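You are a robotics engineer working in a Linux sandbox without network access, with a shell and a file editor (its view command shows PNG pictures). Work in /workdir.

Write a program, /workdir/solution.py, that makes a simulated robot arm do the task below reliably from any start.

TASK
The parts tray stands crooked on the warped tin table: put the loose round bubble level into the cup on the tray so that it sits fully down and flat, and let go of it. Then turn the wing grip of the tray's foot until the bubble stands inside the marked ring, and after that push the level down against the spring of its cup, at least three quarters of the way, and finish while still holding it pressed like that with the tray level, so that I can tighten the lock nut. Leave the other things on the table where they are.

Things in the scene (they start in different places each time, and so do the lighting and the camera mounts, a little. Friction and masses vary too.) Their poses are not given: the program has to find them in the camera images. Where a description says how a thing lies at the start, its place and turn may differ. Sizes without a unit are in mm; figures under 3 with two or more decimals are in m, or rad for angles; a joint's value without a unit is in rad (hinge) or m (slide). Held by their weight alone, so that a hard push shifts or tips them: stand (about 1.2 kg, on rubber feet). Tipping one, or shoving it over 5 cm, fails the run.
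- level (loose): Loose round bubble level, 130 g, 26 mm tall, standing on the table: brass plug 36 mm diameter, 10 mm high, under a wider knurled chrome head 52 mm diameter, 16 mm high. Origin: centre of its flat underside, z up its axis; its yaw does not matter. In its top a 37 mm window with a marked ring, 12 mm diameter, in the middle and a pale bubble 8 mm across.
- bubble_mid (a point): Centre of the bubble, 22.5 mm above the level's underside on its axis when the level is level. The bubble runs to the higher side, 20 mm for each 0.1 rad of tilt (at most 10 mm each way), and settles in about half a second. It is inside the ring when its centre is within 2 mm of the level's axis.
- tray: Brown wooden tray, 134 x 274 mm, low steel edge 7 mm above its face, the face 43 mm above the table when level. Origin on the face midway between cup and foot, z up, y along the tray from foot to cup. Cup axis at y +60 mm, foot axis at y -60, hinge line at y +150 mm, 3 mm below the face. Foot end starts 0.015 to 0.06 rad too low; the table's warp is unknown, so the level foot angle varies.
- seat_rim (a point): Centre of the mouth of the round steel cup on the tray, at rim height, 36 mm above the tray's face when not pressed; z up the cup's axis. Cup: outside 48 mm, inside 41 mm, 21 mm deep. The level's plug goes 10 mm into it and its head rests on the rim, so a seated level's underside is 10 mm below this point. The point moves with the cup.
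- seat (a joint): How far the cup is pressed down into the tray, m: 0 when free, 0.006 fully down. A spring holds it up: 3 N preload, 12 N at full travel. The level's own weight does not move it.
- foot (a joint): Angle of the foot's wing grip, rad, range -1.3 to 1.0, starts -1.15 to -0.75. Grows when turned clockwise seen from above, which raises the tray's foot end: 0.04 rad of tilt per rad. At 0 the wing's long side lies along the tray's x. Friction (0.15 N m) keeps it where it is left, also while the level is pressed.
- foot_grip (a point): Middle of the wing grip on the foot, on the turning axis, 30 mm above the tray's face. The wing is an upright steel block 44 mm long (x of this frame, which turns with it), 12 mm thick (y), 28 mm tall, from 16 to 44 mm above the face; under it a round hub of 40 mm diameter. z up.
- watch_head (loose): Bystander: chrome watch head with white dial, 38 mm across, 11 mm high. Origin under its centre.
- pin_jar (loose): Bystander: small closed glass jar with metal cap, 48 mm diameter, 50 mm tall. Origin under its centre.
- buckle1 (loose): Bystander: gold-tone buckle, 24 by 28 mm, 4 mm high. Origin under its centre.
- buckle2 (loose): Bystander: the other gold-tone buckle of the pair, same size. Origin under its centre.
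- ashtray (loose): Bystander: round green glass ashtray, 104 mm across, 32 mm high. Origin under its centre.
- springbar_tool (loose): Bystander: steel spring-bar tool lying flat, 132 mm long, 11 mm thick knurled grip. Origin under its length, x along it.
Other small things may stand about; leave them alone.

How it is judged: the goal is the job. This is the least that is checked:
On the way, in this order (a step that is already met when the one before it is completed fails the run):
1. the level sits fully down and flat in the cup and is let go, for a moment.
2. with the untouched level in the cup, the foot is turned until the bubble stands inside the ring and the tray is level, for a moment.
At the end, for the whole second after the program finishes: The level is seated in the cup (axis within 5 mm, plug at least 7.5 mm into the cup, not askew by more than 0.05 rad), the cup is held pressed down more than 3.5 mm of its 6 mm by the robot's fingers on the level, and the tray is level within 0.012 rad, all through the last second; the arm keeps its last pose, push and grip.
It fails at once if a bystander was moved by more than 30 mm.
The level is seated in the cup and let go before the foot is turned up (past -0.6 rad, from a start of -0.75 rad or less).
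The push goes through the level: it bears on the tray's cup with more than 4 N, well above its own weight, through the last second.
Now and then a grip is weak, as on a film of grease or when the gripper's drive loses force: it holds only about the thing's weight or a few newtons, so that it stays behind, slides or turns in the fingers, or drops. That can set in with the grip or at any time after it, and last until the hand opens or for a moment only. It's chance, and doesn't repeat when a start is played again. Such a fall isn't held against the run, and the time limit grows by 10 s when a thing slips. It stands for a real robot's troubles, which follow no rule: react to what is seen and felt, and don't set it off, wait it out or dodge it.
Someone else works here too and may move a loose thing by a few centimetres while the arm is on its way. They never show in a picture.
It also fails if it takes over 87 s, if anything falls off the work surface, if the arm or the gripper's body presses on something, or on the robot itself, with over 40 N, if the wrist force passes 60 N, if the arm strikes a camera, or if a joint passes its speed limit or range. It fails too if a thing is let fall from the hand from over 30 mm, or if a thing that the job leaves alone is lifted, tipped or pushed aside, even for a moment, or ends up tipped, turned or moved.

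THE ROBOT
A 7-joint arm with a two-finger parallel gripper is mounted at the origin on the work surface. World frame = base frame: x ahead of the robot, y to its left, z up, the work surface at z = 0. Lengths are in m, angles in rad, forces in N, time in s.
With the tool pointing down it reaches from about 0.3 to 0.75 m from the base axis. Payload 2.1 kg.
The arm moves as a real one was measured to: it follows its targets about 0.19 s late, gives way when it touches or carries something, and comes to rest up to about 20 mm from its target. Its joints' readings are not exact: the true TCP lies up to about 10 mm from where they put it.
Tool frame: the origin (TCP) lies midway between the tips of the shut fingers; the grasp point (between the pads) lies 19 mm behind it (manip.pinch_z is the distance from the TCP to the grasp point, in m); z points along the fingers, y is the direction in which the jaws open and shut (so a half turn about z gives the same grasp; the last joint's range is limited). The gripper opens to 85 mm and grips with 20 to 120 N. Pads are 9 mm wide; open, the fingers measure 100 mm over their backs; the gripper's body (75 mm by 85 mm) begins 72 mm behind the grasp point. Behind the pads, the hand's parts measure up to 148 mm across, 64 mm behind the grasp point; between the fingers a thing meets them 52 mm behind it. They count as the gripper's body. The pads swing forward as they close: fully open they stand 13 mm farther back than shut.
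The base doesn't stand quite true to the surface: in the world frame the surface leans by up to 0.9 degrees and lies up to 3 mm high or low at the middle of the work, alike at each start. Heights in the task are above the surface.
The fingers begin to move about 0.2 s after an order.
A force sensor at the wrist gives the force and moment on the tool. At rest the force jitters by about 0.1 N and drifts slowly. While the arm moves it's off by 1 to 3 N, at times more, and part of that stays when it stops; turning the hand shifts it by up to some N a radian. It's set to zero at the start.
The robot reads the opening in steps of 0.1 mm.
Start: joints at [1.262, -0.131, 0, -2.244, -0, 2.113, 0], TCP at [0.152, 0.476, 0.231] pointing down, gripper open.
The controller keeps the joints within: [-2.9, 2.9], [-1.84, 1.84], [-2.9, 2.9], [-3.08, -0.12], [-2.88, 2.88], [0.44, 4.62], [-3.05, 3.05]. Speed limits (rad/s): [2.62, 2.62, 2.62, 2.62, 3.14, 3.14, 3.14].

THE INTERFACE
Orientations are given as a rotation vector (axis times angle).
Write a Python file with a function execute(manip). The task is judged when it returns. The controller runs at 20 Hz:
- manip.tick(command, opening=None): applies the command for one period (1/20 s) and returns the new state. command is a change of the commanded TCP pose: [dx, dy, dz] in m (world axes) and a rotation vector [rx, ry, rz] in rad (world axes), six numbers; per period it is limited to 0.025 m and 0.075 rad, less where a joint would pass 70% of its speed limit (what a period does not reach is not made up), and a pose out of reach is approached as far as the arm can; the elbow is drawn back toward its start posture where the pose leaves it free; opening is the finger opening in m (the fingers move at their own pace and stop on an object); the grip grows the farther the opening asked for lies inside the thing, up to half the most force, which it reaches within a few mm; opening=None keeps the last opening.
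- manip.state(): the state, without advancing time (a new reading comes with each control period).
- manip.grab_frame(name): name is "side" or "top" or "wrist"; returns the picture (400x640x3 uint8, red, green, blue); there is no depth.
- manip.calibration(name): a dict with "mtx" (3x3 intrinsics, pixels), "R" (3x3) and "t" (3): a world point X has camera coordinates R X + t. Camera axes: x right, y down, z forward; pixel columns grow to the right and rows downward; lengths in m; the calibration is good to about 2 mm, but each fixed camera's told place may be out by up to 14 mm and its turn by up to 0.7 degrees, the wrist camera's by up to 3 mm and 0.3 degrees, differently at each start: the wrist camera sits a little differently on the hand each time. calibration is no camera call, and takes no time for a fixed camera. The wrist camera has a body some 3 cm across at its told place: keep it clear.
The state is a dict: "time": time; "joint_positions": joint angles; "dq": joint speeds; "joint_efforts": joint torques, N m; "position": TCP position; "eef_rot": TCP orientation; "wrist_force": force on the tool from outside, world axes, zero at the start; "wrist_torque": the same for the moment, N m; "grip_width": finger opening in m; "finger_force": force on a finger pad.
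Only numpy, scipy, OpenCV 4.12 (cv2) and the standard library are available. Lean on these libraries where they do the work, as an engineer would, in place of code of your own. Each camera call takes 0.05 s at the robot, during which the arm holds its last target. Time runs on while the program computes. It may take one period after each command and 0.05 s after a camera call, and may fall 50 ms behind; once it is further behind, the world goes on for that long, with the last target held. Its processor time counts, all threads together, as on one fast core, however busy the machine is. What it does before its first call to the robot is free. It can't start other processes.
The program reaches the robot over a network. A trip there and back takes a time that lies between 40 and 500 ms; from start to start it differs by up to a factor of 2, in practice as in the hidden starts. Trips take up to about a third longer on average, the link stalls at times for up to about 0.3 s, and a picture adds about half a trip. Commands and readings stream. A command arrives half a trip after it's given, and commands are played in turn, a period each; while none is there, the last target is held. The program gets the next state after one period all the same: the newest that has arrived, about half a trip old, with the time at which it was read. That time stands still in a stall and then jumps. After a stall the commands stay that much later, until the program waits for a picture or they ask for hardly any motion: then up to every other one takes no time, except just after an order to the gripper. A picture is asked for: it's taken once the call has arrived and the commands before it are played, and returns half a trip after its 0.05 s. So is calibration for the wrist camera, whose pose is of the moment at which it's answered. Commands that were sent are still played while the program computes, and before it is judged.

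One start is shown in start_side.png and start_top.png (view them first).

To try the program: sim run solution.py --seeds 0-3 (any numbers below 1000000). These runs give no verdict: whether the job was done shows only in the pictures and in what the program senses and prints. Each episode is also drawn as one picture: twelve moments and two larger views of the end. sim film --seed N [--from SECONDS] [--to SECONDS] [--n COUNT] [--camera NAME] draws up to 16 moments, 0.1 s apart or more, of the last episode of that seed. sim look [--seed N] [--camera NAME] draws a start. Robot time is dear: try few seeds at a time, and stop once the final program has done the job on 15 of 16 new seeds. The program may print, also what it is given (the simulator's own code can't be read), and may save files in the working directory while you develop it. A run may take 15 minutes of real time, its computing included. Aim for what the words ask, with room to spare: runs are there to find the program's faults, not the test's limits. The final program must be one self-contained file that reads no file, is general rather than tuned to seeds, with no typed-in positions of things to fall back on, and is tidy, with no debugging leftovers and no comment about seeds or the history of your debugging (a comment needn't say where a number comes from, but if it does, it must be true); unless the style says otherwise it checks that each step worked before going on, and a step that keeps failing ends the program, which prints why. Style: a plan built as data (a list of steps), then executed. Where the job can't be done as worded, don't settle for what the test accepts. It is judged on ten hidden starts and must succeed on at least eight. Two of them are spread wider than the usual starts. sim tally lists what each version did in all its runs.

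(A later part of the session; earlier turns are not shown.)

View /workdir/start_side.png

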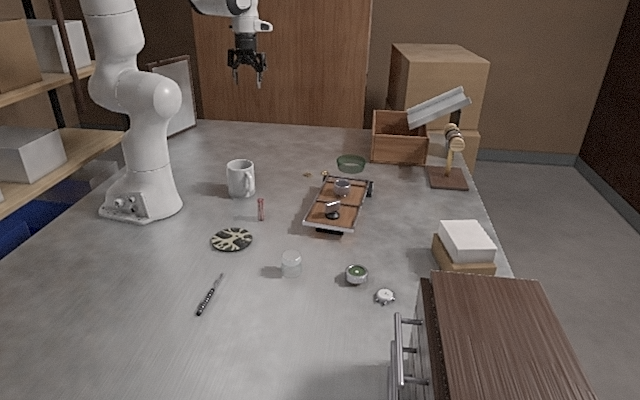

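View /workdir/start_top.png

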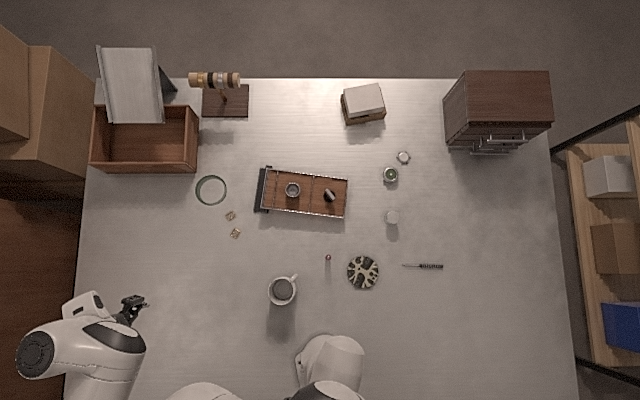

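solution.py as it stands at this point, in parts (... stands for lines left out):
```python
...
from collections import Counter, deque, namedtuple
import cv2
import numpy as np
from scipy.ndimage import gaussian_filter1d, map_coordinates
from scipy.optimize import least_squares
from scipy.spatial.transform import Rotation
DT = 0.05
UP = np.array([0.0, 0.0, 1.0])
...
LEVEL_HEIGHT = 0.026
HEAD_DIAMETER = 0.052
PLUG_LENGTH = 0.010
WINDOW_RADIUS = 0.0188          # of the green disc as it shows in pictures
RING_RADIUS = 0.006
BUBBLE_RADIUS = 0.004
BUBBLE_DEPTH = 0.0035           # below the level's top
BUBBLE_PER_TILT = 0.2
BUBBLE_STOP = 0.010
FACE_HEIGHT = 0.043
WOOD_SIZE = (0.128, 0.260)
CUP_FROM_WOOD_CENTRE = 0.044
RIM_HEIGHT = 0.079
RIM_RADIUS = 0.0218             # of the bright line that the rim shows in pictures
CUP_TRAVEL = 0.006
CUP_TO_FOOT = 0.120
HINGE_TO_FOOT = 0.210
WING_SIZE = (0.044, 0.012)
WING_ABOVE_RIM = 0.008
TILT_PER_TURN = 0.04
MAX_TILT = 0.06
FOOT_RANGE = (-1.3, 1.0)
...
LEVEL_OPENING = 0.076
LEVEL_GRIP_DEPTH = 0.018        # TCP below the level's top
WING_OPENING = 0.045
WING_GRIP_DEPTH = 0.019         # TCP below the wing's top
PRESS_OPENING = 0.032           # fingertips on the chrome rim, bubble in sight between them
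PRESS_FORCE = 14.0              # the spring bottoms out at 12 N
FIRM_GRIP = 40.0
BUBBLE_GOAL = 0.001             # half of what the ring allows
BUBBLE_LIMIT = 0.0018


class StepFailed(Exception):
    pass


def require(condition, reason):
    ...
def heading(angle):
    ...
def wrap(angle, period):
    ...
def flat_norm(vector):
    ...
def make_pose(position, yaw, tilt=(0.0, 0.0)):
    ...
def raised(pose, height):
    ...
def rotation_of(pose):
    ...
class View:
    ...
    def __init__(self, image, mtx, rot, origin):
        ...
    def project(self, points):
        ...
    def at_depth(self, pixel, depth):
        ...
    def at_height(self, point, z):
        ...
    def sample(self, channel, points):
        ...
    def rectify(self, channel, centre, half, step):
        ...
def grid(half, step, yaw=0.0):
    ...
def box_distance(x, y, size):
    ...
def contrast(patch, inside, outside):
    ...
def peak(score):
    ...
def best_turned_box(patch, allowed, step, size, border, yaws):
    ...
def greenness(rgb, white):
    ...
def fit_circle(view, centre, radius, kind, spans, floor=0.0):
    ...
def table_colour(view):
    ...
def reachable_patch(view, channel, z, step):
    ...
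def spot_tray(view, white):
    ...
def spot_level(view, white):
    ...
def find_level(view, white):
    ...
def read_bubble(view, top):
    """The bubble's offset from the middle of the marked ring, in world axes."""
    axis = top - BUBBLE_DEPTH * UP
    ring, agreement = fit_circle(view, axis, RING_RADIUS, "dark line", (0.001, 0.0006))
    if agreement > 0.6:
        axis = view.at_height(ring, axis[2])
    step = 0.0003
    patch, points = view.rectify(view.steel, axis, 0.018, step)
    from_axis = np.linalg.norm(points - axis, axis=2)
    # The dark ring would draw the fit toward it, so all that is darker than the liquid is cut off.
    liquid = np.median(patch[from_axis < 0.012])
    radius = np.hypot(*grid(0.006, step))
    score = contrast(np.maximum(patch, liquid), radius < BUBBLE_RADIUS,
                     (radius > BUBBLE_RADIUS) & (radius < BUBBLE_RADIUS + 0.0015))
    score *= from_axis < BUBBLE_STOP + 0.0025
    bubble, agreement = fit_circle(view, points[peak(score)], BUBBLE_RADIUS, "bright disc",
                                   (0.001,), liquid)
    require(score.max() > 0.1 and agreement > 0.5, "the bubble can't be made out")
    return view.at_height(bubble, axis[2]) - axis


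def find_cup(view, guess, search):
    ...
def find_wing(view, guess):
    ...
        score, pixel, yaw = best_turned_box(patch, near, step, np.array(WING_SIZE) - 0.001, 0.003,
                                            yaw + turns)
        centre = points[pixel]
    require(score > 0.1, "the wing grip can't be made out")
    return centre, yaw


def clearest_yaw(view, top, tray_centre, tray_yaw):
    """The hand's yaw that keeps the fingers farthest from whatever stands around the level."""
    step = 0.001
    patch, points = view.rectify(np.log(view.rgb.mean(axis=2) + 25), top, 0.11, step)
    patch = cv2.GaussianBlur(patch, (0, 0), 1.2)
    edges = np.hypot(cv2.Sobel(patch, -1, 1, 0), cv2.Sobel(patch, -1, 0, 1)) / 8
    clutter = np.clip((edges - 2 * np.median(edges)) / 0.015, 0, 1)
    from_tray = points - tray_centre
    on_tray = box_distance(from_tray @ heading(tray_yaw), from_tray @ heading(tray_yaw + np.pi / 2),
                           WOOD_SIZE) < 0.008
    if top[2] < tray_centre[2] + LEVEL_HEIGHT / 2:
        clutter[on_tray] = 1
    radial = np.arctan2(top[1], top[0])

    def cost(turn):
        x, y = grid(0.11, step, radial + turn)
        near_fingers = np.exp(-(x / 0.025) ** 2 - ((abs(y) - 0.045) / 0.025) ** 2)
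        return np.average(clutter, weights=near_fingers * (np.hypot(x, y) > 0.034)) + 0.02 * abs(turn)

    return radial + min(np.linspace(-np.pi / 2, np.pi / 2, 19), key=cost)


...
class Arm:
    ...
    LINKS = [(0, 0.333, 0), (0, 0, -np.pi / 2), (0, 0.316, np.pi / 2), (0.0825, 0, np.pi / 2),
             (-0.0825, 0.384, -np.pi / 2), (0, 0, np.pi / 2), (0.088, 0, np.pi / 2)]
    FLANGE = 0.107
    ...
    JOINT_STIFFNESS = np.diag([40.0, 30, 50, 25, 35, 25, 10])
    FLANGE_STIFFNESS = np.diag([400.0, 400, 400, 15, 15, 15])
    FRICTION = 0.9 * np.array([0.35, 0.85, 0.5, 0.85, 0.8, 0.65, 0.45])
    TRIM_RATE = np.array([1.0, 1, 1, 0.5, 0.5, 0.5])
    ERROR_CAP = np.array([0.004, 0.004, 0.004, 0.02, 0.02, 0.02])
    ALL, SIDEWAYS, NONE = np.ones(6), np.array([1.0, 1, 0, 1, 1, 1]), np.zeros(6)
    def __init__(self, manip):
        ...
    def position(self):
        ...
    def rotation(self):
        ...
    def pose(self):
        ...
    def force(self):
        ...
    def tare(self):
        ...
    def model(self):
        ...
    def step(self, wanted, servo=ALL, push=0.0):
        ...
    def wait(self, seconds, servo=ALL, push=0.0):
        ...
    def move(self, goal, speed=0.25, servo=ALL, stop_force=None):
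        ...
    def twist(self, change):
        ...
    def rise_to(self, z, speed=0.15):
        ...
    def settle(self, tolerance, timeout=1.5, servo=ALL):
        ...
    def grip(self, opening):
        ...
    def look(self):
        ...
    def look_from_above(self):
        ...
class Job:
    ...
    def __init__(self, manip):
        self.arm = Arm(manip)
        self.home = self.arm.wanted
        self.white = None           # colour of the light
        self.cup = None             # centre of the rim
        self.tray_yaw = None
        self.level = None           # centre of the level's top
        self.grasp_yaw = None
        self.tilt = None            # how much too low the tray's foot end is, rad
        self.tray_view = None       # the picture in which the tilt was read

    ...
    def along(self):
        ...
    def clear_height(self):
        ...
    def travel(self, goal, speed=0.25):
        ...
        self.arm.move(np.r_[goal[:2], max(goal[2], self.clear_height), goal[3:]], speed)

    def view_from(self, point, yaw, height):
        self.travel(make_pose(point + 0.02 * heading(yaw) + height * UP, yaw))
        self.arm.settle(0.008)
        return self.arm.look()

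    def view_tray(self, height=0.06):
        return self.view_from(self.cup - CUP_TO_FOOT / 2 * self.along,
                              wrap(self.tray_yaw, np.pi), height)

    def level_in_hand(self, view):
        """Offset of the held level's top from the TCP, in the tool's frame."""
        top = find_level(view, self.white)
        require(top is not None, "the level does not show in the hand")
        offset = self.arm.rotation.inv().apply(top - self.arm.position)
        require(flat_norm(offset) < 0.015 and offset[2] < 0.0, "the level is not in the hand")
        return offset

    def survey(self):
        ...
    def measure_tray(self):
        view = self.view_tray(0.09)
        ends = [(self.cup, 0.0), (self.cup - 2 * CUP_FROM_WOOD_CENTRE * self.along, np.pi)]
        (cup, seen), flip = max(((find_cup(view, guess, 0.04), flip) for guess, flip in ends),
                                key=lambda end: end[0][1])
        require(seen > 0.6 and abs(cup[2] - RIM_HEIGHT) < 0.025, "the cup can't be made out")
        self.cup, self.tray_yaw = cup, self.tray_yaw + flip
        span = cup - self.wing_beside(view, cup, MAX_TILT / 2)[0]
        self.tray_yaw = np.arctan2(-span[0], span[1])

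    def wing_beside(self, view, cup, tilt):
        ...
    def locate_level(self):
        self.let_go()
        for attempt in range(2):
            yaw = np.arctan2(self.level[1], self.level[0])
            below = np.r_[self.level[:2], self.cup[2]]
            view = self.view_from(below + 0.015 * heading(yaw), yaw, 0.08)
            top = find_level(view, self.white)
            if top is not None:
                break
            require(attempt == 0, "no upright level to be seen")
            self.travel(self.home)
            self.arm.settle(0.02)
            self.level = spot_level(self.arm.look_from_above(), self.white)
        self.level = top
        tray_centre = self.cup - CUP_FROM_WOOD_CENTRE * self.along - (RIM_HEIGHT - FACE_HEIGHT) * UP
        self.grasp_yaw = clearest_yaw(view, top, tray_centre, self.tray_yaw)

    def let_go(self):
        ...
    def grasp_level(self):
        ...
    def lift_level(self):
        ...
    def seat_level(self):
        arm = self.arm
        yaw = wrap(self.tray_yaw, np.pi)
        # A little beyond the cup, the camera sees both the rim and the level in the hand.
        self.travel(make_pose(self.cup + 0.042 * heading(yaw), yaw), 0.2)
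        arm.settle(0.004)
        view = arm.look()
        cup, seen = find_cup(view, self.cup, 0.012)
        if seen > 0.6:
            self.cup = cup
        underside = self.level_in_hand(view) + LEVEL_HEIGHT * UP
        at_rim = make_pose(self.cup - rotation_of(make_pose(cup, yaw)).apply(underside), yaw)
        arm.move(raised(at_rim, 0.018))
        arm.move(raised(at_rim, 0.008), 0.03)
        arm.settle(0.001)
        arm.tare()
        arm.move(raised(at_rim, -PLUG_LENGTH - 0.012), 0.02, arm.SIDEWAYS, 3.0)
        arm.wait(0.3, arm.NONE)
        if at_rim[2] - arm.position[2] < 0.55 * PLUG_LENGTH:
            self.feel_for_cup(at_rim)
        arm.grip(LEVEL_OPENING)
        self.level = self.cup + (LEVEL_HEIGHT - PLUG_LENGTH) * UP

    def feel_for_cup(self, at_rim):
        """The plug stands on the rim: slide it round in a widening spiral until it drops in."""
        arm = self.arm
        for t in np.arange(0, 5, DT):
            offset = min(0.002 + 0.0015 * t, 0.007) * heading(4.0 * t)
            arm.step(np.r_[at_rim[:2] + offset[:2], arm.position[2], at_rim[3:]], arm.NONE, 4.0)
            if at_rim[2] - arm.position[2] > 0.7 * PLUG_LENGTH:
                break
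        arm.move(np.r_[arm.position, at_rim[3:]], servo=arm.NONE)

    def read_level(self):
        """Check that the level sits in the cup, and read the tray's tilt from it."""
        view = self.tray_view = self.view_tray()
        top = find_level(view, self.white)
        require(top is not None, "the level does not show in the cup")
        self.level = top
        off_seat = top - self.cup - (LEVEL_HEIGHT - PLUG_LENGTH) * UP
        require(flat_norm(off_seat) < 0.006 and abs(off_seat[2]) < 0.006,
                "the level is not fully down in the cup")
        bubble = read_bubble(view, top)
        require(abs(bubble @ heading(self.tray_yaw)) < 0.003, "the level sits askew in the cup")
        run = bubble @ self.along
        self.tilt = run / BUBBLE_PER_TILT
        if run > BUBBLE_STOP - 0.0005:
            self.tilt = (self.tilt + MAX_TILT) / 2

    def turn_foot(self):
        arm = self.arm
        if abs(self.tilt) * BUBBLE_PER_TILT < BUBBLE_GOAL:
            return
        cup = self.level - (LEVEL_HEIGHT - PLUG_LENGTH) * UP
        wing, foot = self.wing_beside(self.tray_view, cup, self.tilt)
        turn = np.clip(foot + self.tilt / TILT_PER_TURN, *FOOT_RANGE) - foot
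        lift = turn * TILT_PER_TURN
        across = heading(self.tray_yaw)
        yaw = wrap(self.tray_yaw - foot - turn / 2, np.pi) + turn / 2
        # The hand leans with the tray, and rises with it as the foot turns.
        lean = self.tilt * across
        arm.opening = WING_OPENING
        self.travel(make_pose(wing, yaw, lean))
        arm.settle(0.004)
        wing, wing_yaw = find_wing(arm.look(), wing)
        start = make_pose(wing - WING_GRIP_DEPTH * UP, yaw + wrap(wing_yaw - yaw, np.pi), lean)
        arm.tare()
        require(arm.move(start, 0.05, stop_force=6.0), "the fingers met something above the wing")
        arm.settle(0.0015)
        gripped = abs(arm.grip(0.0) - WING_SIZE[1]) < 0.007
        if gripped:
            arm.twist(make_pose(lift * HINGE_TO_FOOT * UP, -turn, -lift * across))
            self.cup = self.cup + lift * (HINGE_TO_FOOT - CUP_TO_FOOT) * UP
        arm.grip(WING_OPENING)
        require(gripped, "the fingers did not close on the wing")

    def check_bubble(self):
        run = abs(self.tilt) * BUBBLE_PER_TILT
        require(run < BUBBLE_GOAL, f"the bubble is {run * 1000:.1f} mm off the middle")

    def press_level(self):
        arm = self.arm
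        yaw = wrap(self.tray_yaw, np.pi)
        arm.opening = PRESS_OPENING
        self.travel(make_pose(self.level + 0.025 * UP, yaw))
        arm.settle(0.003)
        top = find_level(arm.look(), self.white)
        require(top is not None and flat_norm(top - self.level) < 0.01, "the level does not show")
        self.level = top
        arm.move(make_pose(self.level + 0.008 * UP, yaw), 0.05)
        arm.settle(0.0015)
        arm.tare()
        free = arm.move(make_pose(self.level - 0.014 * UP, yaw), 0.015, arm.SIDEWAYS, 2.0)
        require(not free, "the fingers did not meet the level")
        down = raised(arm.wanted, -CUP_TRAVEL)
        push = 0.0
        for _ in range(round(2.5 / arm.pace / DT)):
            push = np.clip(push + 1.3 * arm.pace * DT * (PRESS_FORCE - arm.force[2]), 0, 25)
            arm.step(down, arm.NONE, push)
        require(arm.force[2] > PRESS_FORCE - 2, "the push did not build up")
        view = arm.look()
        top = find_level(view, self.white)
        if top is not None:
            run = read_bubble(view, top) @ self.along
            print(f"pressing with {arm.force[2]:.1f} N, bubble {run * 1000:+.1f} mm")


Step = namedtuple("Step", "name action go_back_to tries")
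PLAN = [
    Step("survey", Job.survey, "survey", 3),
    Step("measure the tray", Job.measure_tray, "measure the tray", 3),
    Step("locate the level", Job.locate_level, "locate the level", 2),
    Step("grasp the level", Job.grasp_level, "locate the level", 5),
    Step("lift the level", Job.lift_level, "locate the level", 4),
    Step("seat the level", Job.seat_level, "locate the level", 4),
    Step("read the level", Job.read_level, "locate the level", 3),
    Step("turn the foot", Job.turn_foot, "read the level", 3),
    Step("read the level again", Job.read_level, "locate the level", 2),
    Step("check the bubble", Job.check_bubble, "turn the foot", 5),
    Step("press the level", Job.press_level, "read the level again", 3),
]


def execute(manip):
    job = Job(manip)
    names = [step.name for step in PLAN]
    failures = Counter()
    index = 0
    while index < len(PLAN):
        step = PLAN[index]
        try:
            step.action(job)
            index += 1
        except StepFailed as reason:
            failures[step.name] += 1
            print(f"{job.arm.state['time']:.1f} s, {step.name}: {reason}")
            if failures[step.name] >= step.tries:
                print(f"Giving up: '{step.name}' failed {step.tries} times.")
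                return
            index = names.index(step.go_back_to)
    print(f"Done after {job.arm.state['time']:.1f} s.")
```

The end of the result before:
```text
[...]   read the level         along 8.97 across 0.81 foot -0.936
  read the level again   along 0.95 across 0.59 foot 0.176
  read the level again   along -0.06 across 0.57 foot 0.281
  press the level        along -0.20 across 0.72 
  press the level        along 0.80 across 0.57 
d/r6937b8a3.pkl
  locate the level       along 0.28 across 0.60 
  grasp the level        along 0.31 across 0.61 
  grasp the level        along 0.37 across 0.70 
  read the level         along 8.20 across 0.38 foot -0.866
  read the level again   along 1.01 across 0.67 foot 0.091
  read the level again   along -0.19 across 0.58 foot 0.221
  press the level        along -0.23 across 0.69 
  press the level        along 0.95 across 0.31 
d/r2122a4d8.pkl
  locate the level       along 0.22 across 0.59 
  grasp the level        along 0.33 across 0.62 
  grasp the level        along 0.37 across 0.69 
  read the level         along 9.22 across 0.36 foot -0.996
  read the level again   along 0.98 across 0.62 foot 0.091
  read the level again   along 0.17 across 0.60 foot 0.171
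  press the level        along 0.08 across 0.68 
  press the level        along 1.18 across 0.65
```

```bash
cd /workdir; cat > a12.py <<'E'
from solution import *
import pickle,sys,glob,os
np.set_printoptions(precision=2,suppress=True,linewidth=190)
rows=[]
for f in sorted(glob.glob('d/r*.pkl'),key=os.path.getmtime)[1:]:
    log,shots=pickle.load(open(f,'rb'));v=View(*shots[0][2]);w=table_colour(v);print(f);ims=[];c,ty=spot_tray(v,w);B=np.array([heading(ty+np.pi/2),heading(ty)])
    for j,(n,i,a) in enumerate(shots):
        if n[:4] not in('read','pres','loca','gras'):continue
        v=View(*a);t=find_level(v,w);b=read_bubble(v,t);ring=fit_circle(v,t-.0035*UP,.006,'dark line',(.001,.0006))[0];ax=v.at_height(ring,t[2]-.0035)
        step=.0001;P,pts=v.rectify(v.rgb/w.astype(np.float32),ax+b,.008,step);r=np.hypot(*grid(.008,step));out=[b]
        R,G,Bl=np.moveaxis(P,-1,0);rr=np.hypot(*grid(.006,step))
        for ft in (Bl-G,np.log(Bl+10)-np.log(G+10),Bl):
            lo=np.median(ft[r>.005]);hi=np.median(ft[r<.003])
            for u0,u1 in((.3,.7),(.05,.3)):
                x=np.clip(((ft-lo)/(hi-lo)-u0)/(u1-u0),0,1)*(r<.0058);out.append((pts*x[...,None]).sum((0,1))/x.sum()-ax)
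        print('  ',n[:5],' '.join('%5.2f %5.2f |'%tuple(B@o*1000) for o in out))
        if j==4: ims=[cv2.resize(cv2.normalize(q,None,0,255,cv2.NORM_MINMAX).astype(np.uint8),(320,320)) for q in(Bl,Bl-G,np.log(Bl+10)-np.log(G+10))]
    rows.append(np.vstack(ims))
cv2.imwrite('m.png',np.hstack(rows))
E
python3 a12.py
```

View /workdir/m.png

```text
d/r95f77d21.pkl
   locat -0.67  0.12 | -0.62  0.14 | -0.33  0.07 | -0.58  0.15 | -0.22  0.04 | -0.83  0.16 | -0.69  0.17 |
   grasp -0.63  0.07 | -0.59  0.09 | -0.44  0.09 | -0.64  0.09 | -0.31  0.04 | -0.80  0.09 | -0.78  0.07 |
   grasp -0.69  0.09 | -0.57  0.05 | -0.58  0.01 | -0.65  0.07 | -0.54  0.01 | -0.89  0.12 | -0.92  0.15 |
   locat -0.46  0.07 | -0.47  0.05 | -0.22 -0.03 | -0.46  0.03 | -0.13  0.01 | -0.69  0.08 | -0.56  0.05 |
   grasp -0.58  0.08 | -0.53  0.09 | -0.37  0.07 | -0.59  0.10 | -0.25  0.00 | -0.79  0.10 | -0.76  0.05 |
   grasp -0.70  0.09 | -0.63  0.08 | -0.64  0.13 | -0.73  0.09 | -0.57  0.09 | -0.91  0.11 | -0.97  0.04 |
   read   8.69 -0.19 |  8.62 -0.21 |  8.61 -0.16 |  8.64 -0.19 |  8.70 -0.11 |  8.49 -0.19 |  8.64 -0.16 |
   read   1.04  0.05 |  1.22  0.07 |  1.39  0.03 |  1.18  0.06 |  0.88  0.02 |  0.84  0.04 |  0.93  0.06 |
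   read   0.15  0.07 |  0.28  0.08 |  0.47  0.07 |  0.33  0.09 |  0.23  0.03 |  0.00  0.06 |  0.16  0.09 |
   press  1.86 -0.07 |  2.24  0.06 |  2.63  0.34 |  2.06 -0.03 |  2.15  0.00 |  1.60 -0.25 |  1.47 -0.57 |
d/r0ab9d163.pkl
   locat  0.09  0.61 |  0.04  0.44 | -0.01  0.27 |  0.03  0.50 | -0.06  0.13 |  0.09  0.78 |  0.06  0.65 |
   grasp  0.08  0.74 |  0.05  0.53 | -0.00  0.43 |  0.04  0.63 | -0.00  0.26 |  0.07  0.95 |  0.03  0.82 |
   grasp  0.05  0.76 |  0.03  0.52 | -0.05  0.50 |  0.04  0.68 | -0.04  0.33 |  0.08  1.02 |  0.07  0.93 |
   read   8.97  0.81 |  8.79  0.59 |  8.65  0.46 |  8.85  0.71 |  8.67  0.47 |  8.87  0.95 |  8.87  0.82 |
   read   0.95  0.59 |  1.16  0.37 |  1.35  0.20 |  1.07  0.38 |  0.71  0.13 |  0.90  0.74 |  0.87  0.58 |
   read  -0.06  0.57 | -0.11  0.44 | -0.23  0.31 | -0.11  0.49 | -0.10  0.12 | -0.06  0.75 | -0.05  0.62 |
   press -0.20  0.72 | -0.22  0.58 | -0.28  0.50 | -0.23  0.64 | -0.12  0.23 | -0.25  0.91 | -0.21  0.72 |
   press  0.80  0.57 |  1.13  0.29 |  1.47  0.21 |  1.05  0.38 |  0.87  0.16 |  0.76  0.83 |  0.68  0.64 |
d/r6937b8a3.pkl
   locat  0.28  0.60 |  0.24  0.41 |  0.23  0.38 |  0.24  0.46 |  0.10  0.15 |  0.34  0.70 |  0.26  0.58 |
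   grasp  0.31  0.61 |  0.18  0.48 |  0.12  0.36 |  0.27  0.61 |  0.08  0.25 |  0.41  0.80 |  0.37  0.75 |
   grasp  0.37  0.70 |  0.21  0.50 |  0.15  0.65 |  0.30  0.66 |  0.12  0.59 |  0.47  0.93 |  0.37  0.92 |
   read   8.20  0.38 |  8.01  0.19 |  7.82  0.14 |  8.09  0.30 |  7.87  0.14 |  8.19  0.55 |  8.14  0.41 |
   read   1.01  0.67 |  1.08  0.45 |  1.14  0.30 |  1.04  0.47 |  0.65  0.27 |  1.02  0.78 |  0.96  0.62 |
   read  -0.19  0.58 | -0.42  0.43 | -0.60  0.42 | -0.38  0.53 | -0.30  0.24 | -0.15  0.77 | -0.20  0.66 |
   press -0.23  0.69 | -0.40  0.58 | -0.57  0.67 | -0.39  0.62 | -0.29  0.34 | -0.21  0.86 | -0.22  0.71 |
   press  0.95  0.31 |  1.12  0.02 |  1.47  0.05 |  1.10  0.11 |  0.97  0.03 |  1.02  0.47 |  0.97  0.38 |
d/r2122a4d8.pkl
   locat  0.22  0.59 |  0.14  0.41 |  0.09  0.26 |  0.17  0.49 |  0.02  0.14 |  0.34  0.79 |  0.24  0.64 |
   grasp  0.33  0.62 |  0.31  0.49 |  0.45  0.46 |  0.36  0.59 |  0.33  0.21 |  0.46  0.81 |  0.43  0.68 |
   grasp  0.37  0.69 |  0.28  0.52 |  0.45  0.75 |  0.34  0.63 |  0.39  0.44 |  0.51  0.94 |  0.49  0.80 |
   read   9.22  0.36 |  8.99  0.21 |  8.77  0.14 |  9.09  0.29 |  8.85  0.16 |  9.22  0.51 |  9.18  0.41 |
   read   0.98  0.62 |  1.00  0.46 |  1.05  0.32 |  1.01  0.51 |  0.57  0.25 |  1.01  0.78 |  0.94  0.69 |
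   read   0.17  0.60 |  0.05  0.48 | -0.09  0.43 |  0.08  0.54 | -0.08  0.25 |  0.22  0.78 |  0.18  0.70 |
   press  0.08  0.68 |  0.09  0.60 |  0.24  0.70 |  0.10  0.70 |  0.20  0.38 |  0.13  0.88 |  0.13  0.79 |
   press  1.18  0.65 |  1.37  0.48 |  1.75  0.74 |  1.31  0.59 |  1.36  0.61 |  1.19  0.83 |  1.14  0.73 |
```

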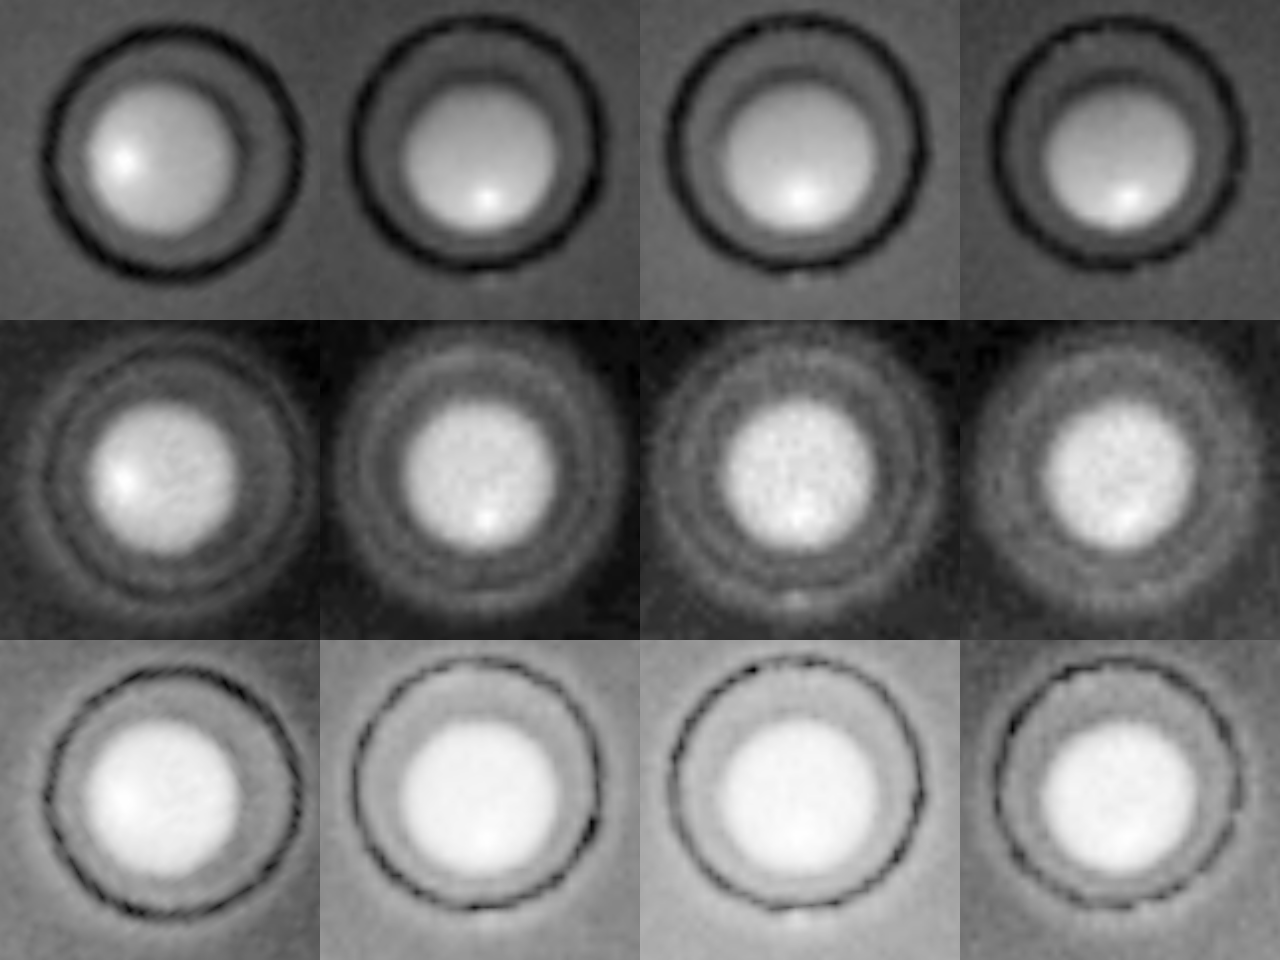

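```bash
cd /workdir; python3 - <<'E'
s=open('solution.py').read()
def R(a,b):
    global s
    assert s.count(a)==1,(s.count(a),a); s=s.replace(a,b)
R("RIM_RADIUS = 0.0218  ","RIM_RADIUS = 0.0216  ")
R('''BUBBLE_GOAL = 0.001             # half of what the ring allows
BUBBLE_LIMIT = 0.0018
''','''BUBBLE_PER_TURN = 0.0075        # as seen in pictures, per rad of the wing
WING_SLACK = 0.04               # turn of the hand that does not reach the wing, rad
BUBBLE_SAG = 0.0011             # the push bends the tray and shifts the bubble by this much
BUBBLE_GOAL = 0.0007            # accepted distance from the aim
BUBBLE_LIMIT = 0.0018           # the ring allows 0.002
LAST_FINE_TURN = 62.0           # s; after that there is no time to turn again and press
''')
R('''    """The bubble's offset from the middle of the marked ring, in world axes."""''','''    """The bubble's offset from the middle of the marked ring in world axes, or None."""''')
R('''    require(score.max() > 0.1 and agreement > 0.5, "the bubble can't be made out")
''','''    if score.max() < 0.1 or agreement < 0.5:
        return None
''')
R('''def clearest_yaw(view, top, tray_centre, tray_yaw):''','''def clearest_yaw(view, top, cup, tray_yaw):''')
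a=s.index("    from_tray = points - tray_centre");b=s.index("    radial = np.arctan2(top[1], top[0])")
s=s[:a]+'''    across, along = ((points - cup) @ heading(tray_yaw + turn) for turn in (0, np.pi / 2))
    if top[2] < cup[2] - RIM_HEIGHT + FACE_HEIGHT + LEVEL_HEIGHT / 2:
        clutter[box_distance(across, along + CUP_FROM_WOOD_CENTRE, WOOD_SIZE) < 0.008] = 1
    elif top[2] < cup[2]:
        for place in (0, CUP_TO_FOOT):
            clutter[np.hypot(across, along + place) < RIM_RADIUS + 0.006] = 3
'''+s[b:]
R("        self.tilt = None            # how much too low the tray's foot end is, rad\n",
"""        self.bubble_zero = None     # what the bubble reads when level: the light biases it
        self.bubble = None          # how far the bubble stands toward the cup's end of the tray
        self.aim = -BUBBLE_SAG / 2  # where it should stand before the push
""")
R("the picture in which the tilt was read","the picture in which the bubble was read")
R('''    def view_tray(self, height=0.06):
        return self.view_from(self.cup - CUP_TO_FOOT / 2 * self.along,
                              wrap(self.tray_yaw, np.pi), height)
''','''    def view_tray(self, height, interpret):
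        """Interpret a picture of the tray; if that fails, a second one from another angle."""
        middle, yaw = self.cup - CUP_TO_FOOT / 2 * self.along, wrap(self.tray_yaw, np.pi)
        try:
            interpret(self.view_from(middle, yaw, height))
        except StepFailed:
            interpret(self.view_from(middle + 0.02 * self.along, yaw + 0.5, height))
''')
R('''        view = self.view_tray(0.09)
''','''        self.view_tray(0.09, self.find_cup_and_wing)

    def find_cup_and_wing(self, view):
''')
R('''            view = self.view_from(below + 0.015 * heading(yaw), yaw, 0.08)''','''            view = self.view_from(below - 0.01 * heading(yaw), yaw, 0.08)''')
R('''        tray_centre = self.cup - CUP_FROM_WOOD_CENTRE * self.along - (RIM_HEIGHT - FACE_HEIGHT) * UP
        self.grasp_yaw = clearest_yaw(view, top, tray_centre, self.tray_yaw)
''','''        self.grasp_yaw = clearest_yaw(view, top, self.cup, self.tray_yaw)
        if self.bubble_zero is None:
            bubble = read_bubble(view, top)
            plausible = bubble is not None and flat_norm(bubble) < 0.001
            self.bubble_zero = bubble if plausible else np.zeros(3)
''')
R("np.arange(0, 5, DT)","np.arange(0, 3.2, DT)")
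R("min(0.002 + 0.0015 * t, 0.007) * heading(4.0 * t)","min(0.003 + 0.002 * t, 0.007) * heading(4.5 * t)")
R("0.55 * PLUG_LENGTH","0.5 * PLUG_LENGTH")
a=s.index("    def read_level");b=s.index("        top = find_level(view, self.white)\n        require(top is not None, \"the level does not show in the cup")
s=s[:a]+'''    def read_level(self):
        self.view_tray(0.06, self.read_seated_level)

    def read_seated_level(self, view):
        """Check that the level sits in the cup, and note where its bubble stands."""
'''+s[b:]
a=s.index("        require(abs(bubble @ heading(self.tray_yaw))");b=s.index("        lift = turn * TILT_PER_TURN")
s=s[:a]+'''        require(bubble is not None, "the bubble can't be made out")
        bubble -= self.bubble_zero
        require(abs(bubble @ heading(self.tray_yaw)) < 0.003, "the level sits askew in the cup")
        self.bubble, self.tray_view = bubble @ self.along, view

    def bubble_is_set(self):
        if self.arm.state["time"] > LAST_FINE_TURN:
            return max(abs(self.bubble), abs(self.bubble - 2 * self.aim)) < BUBBLE_LIMIT
        return abs(self.bubble - self.aim) < BUBBLE_GOAL

    def turn_foot(self):
        arm = self.arm
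        if self.bubble_is_set():
            return
        tilt = self.bubble / BUBBLE_PER_TILT
        cup = self.level - (LEVEL_HEIGHT - PLUG_LENGTH) * UP
        wing, foot = self.wing_beside(self.tray_view, cup, tilt)
        turn = (self.bubble - self.aim) / BUBBLE_PER_TURN
        turn = np.clip(foot + turn + np.sign(turn) * WING_SLACK, *FOOT_RANGE) - foot
'''+s[b:]
R("lean = self.tilt * across","lean = tilt * across")
R('''        run = abs(self.tilt) * BUBBLE_PER_TILT
        require(run < BUBBLE_GOAL, f"the bubble is {run * 1000:.1f} mm off the middle")
''','''        require(self.bubble_is_set(), f"the bubble stands at {self.bubble * 1000:+.1f} mm")
''')
a=s.index("        down = raised(arm.wanted, -CUP_TRAVEL)");b=s.index("def execute")
s=s[:a]+'''        self.touch = arm.wanted
        push = 0.0
        for _ in range(round(2.5 / arm.pace / DT)):
            push = np.clip(push + 1.3 * arm.pace * DT * (PRESS_FORCE - arm.force[2]), 0, 25)
            arm.step(raised(self.touch, -CUP_TRAVEL), arm.NONE, push)

    def check_press(self):
        arm = self.arm
        force, travel = arm.force[2], self.touch[2] - arm.position[2]
        print(f"Pressing with {force:.1f} N, {travel * 1000:.1f} mm down from the first touch.")
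        require(force > PRESS_FORCE - 2, "the push did not build up")
        require(travel > 0.75 * CUP_TRAVEL, "the cup did not go down far enough")
        view = arm.look()
        top = find_level(view, self.white)
        bubble = None if top is None else read_bubble(view, top)
        if bubble is None:
            print("The bubble is hidden while the level is pressed.")
            return
        pressed = (bubble - self.bubble_zero) @ self.along
        print(f"Bubble at {self.bubble * 1000:+.1f} mm when free, {pressed * 1000:+.1f} mm pressed.")
        self.aim = np.clip((self.bubble - pressed) / 2, -0.001, 0.001)
        require(abs(pressed) < BUBBLE_LIMIT, "the push has taken the bubble out of the ring")


# On failure: the step to go back to, the tries allowed, and the last time (s) worth going back at.
Step = namedtuple("Step", "name action go_back_to tries until", defaults=[np.inf])

PLAN = [
    Step("survey", Job.survey, "survey", 3),
    Step("measure the tray", Job.measure_tray, "measure the tray", 2),
    Step("locate the level", Job.locate_level, "locate the level", 2),
    Step("grasp the level", Job.grasp_level, "locate the level", 5),
    Step("lift the level", Job.lift_level, "locate the level", 4),
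    Step("seat the level", Job.seat_level, "locate the level", 4),
    Step("read the level", Job.read_level, "locate the level", 3),
    Step("turn the foot", Job.turn_foot, "read the level", 3),
    Step("read the level again", Job.read_level, "locate the level", 2),
    Step("check the bubble", Job.check_bubble, "turn the foot", 5),
    Step("press the level", Job.press_level, "read the level again", 3),
    Step("check the press", Job.check_press, "read the level again", 3, until=LAST_FINE_TURN),
]


'''+s[b:]
R("        self.tray_view = None ","        self.touch = None           # the pose in which the push first met the level\n        self.tray_view = None ")
R('''            if failures[step.name] >= step.tries:
                print(f"Giving up: '{step.name}' failed {step.tries} times.")
''','''            if failures[step.name] >= step.tries or job.arm.state["time"] > step.until:
                print(f"Giving up: no tries or no time left for '{step.name}'.")
''')
R("BUBBLE_PER_TILT = 0.2\n","BUBBLE_PER_TILT = 0.2\n")
open('solution.py','w').write(s)
w=open('wrap.txt').read().replace("'tilt',g(job.tilt)","'b',g(job.bubble)").replace("                print('  %5.1f","                if s.name[:4] not in('surv','chec','lift'): print('  %5.1f").replace(", 'W',job.arm.recent.maxlen","")
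w=w.replace("    try: _exec","""    gr=Arm.grip
    mv=Arm.move
    def mv2(self,goal,speed=.25,servo=Arm.ALL,stop_force=None):
        r=mv(self,goal,speed,servo,stop_force)
        if stop_force==3.0: print('  depth %.1f'%((goal[2]+.022-self.position[2])*1000),r,'lat',(self.position-goal[:3])[:2]*1000,'W',self.recent.maxlen)
        return r
    Arm.move=mv2
    try: _exec""")
open('wrap.txt','w').write(w)
E
cat solution.py wrap.txt > dev.py; sim run dev.py --seeds 5-7 | cut -c1-175
```

```text
seed 5: ran (47.85 s, 0.32 s of it while the program computed)
  peaks (forces smoothed over 0.04 s; joint_speed as a share of its limit): {'wrist_N': 13.91, 'joint_speed': 0.4}
  printed:
        4.7 measure the tray   cup [652.3  71.4  83.4] lev [ 560. -432.   26.] tcp [670.8  16.5 167.8] b None F [ 3.1 -1.1  0.5]
        8.1 locate the level   cup [652.3  71.4  83.4] lev [ 564.4 -440.    37.6] tcp [ 568.2 -438.4  163.3] b None F [ 3.3 -2.5 -0.2]
       14.0 grasp the level    cup [652.3  71.4  83.4] lev [ 567.9 -434.1   38.2] tcp [ 569.3 -435.6   21.5] b None F [-0.4 -0.4  0.2]
      depth 0.7 False lat [-0.6 -0.5] W 6
      SPIRAL -1.72753109674173
      -> [ 3.6 -1.4  7.1]
       26.0 seat the level     cup [654.   72.9  82.6] lev [654.   72.9  98.6] tcp [652.   77.9  84.7] b None F [-0.2 -0.3  1.5]
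       28.2 read the level     cup [654.   72.9  82.6] lev [651.4  73.9 100.3] tcp [670.9  11.2 144.3] b 9.4 F [-0.1 -0.2  1.3]
       36.5 turn the foot      cup [654.   72.9  87.5] lev [651.4  73.9 100.3] tcp [643.5 -37.8  79. ] b 9.4 F [ 2.5 -1.5 -0.1]
       39.8 read the level again cup [654.   72.9  87.5] lev [651.8  76.1 103.5] tcp [672.2  11.9 147.3] b -0.6 F [ 1.8 -0.7  0. ]
       46.4 press the level    cup [654.   72.9  87.5] lev [651.   77.7 104.1] tcp [651.1  77.1  96.7] b -0.6 F [ 0.2 -0.1 13.7]
    Pressing with 13.7 N, 5.7 mm down from the first touch.
    Bubble at -0.6 mm when free, +0.8 mm pressed.
    Done after 46.5 s.
       d/r0b311d55.pkl
seed 6: ran (54.33 s, 0.4 s of it while the program computed)
  peaks (forces smoothed over 0.04 s; joint_speed as a share of its limit): {'wrist_N': 13.8, 'joint_speed': 0.4}
  printed:
        4.4 measure the tray   cup [658.9  97.4  88.6] lev [ 389. -255.   26.] tcp [672.   41.7 165.6] b None F [ 2.  -3.6 -0.3]
        7.6 locate the level   cup [658.9  97.4  88.6] lev [ 392.5 -255.7   33.1] tcp [ 397.9 -259.9  168.6] b None F [ 1.4 -5.3  0.3]
       13.8 grasp the level    cup [658.9  97.4  88.6] lev [ 393.7 -251.6   34.6] tcp [ 394.7 -251.8   15.6] b None F [-0.   0.1  0.6]
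      depth 13.3 True lat [-0.9  0.5] W 6
       24.5 seat the level     cup [659.6  99.   87.7] lev [659.6  99.  103.7] tcp [659.4 100.1  79.4] b None F [ 0.1 -0.6  1.4]
       26.6 read the level     cup [659.6  99.   87.7] lev [658.8  97.8  99.7] tcp [674.7  35.9 150.7] b 8.1 F [ 0.5 -0.4  1.3]
       34.7 turn the foot      cup [659.6  99.   92. ] lev [658.8  97.8  99.7] tcp [643.2 -15.4  78. ] b 8.1 F [ 0.5 -3.7 -0.3]
       37.3 read the level again cup [659.6  99.   92. ] lev [659.5 100.3 102.1] tcp [675.1  39.  152.2] b -1.3 F [ 0.4 -3.  -0.6]
    37.3 s, check the bubble: the bubble stands at -1.3 mm
       43.2 turn the foot      cup [659.6  99.   91.5] lev [659.5 100.3 102.1] tcp [648.5 -17.5  75.4] b -1.3 F [ 0.4  0.4 -0.2]
       46.4 read the level again cup [659.6  99.   91.5] lev [659.4 100.  101.9] tcp [674.7  36.4 151.9] b -0.2 F [ 0.2  1.  -0.2]
       52.8 press the level    cup [659.6  99.   91.5] lev [658.8 100.6 104.4] tcp [658.4  99.6  96. ] b -0.2 F [-0.2 -0.  13.8]
    Pressing with 13.8 N, 5.8 mm down from the first touch.
    Bubble at -0.2 mm when free, +1.5 mm pressed.
    Done after 53.0 s.
       d/r09062e1a.pkl
seed 7: ran (43.16 s, 0.33 s of it while the program computed)
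  peaks (forces smoothed over 0.04 s; joint_speed as a share of its limit): {'wrist_N': 13.35, 'joint_speed': 0.41}
  printed:
        4.6 measure the tray   cup [663.5  53.9  86.9] lev [ 593. -159.   26.] tcp [673.1  -0.8 167.6] b None F [-0.7 -2.9  0.1]
        7.3 locate the level   cup [663.5  53.9  86.9] lev [ 595.8 -164.9   36.2] tcp [ 602.7 -161.   166.3] b None F [-0.9 -2.9  0.2]
       14.8 grasp the level    cup [663.5  53.9  86.9] lev [ 596.3 -157.8   37. ] tcp [ 597.8 -158.1   18.8] b None F [-0.6 -0.2  1.1]
      depth 10.3 False lat [-0.9  0.2] W 6
       24.6 seat the level     cup [664.8  62.6  86.4] lev [664.8  62.6 102.4] tcp [665.6  63.2  85.6] b None F [-0.5 -0.3  1.3]
       26.4 read the level     cup [664.8  62.6  86.4] lev [665.1  59.6 101.6] tcp [674.4  -2.1 149.5] b 7.5 F [-0.5 -0.1  1.3]
       33.6 turn the foot      cup [664.8  62.6  90.4] lev [665.1  59.6 101.6] tcp [636.1 -51.9  80. ] b 7.5 F [-1.4 -1.4 -0.2]
       35.9 read the level again cup [664.8  62.6  90.4] lev [666.9  61.6 104.5] tcp [673.5   1.3 150.4] b -0.5 F [-0.9 -1.1 -0.1]
       41.7 press the level    cup [664.8  62.6  90.4] lev [666.3  63.3 106.3] tcp [666.3  62.3  96.9] b -0.5 F [-0.2  0.4 13.8]
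    Pressing with 13.8 N, 5.8 mm down from the first touch.
    Bubble at -0.5 mm when free, +0.5 mm pressed.
    Done after 41.8 s.
       d/r0706fe8e.pkl
seed 5 drawn, picture: /workdir/pics/film_10_5.png
seed 6 drawn, picture: /workdir/pics/film_10_6.png
seed 7 drawn, picture: /workdir/pics/film_10_7.png
3 run
```

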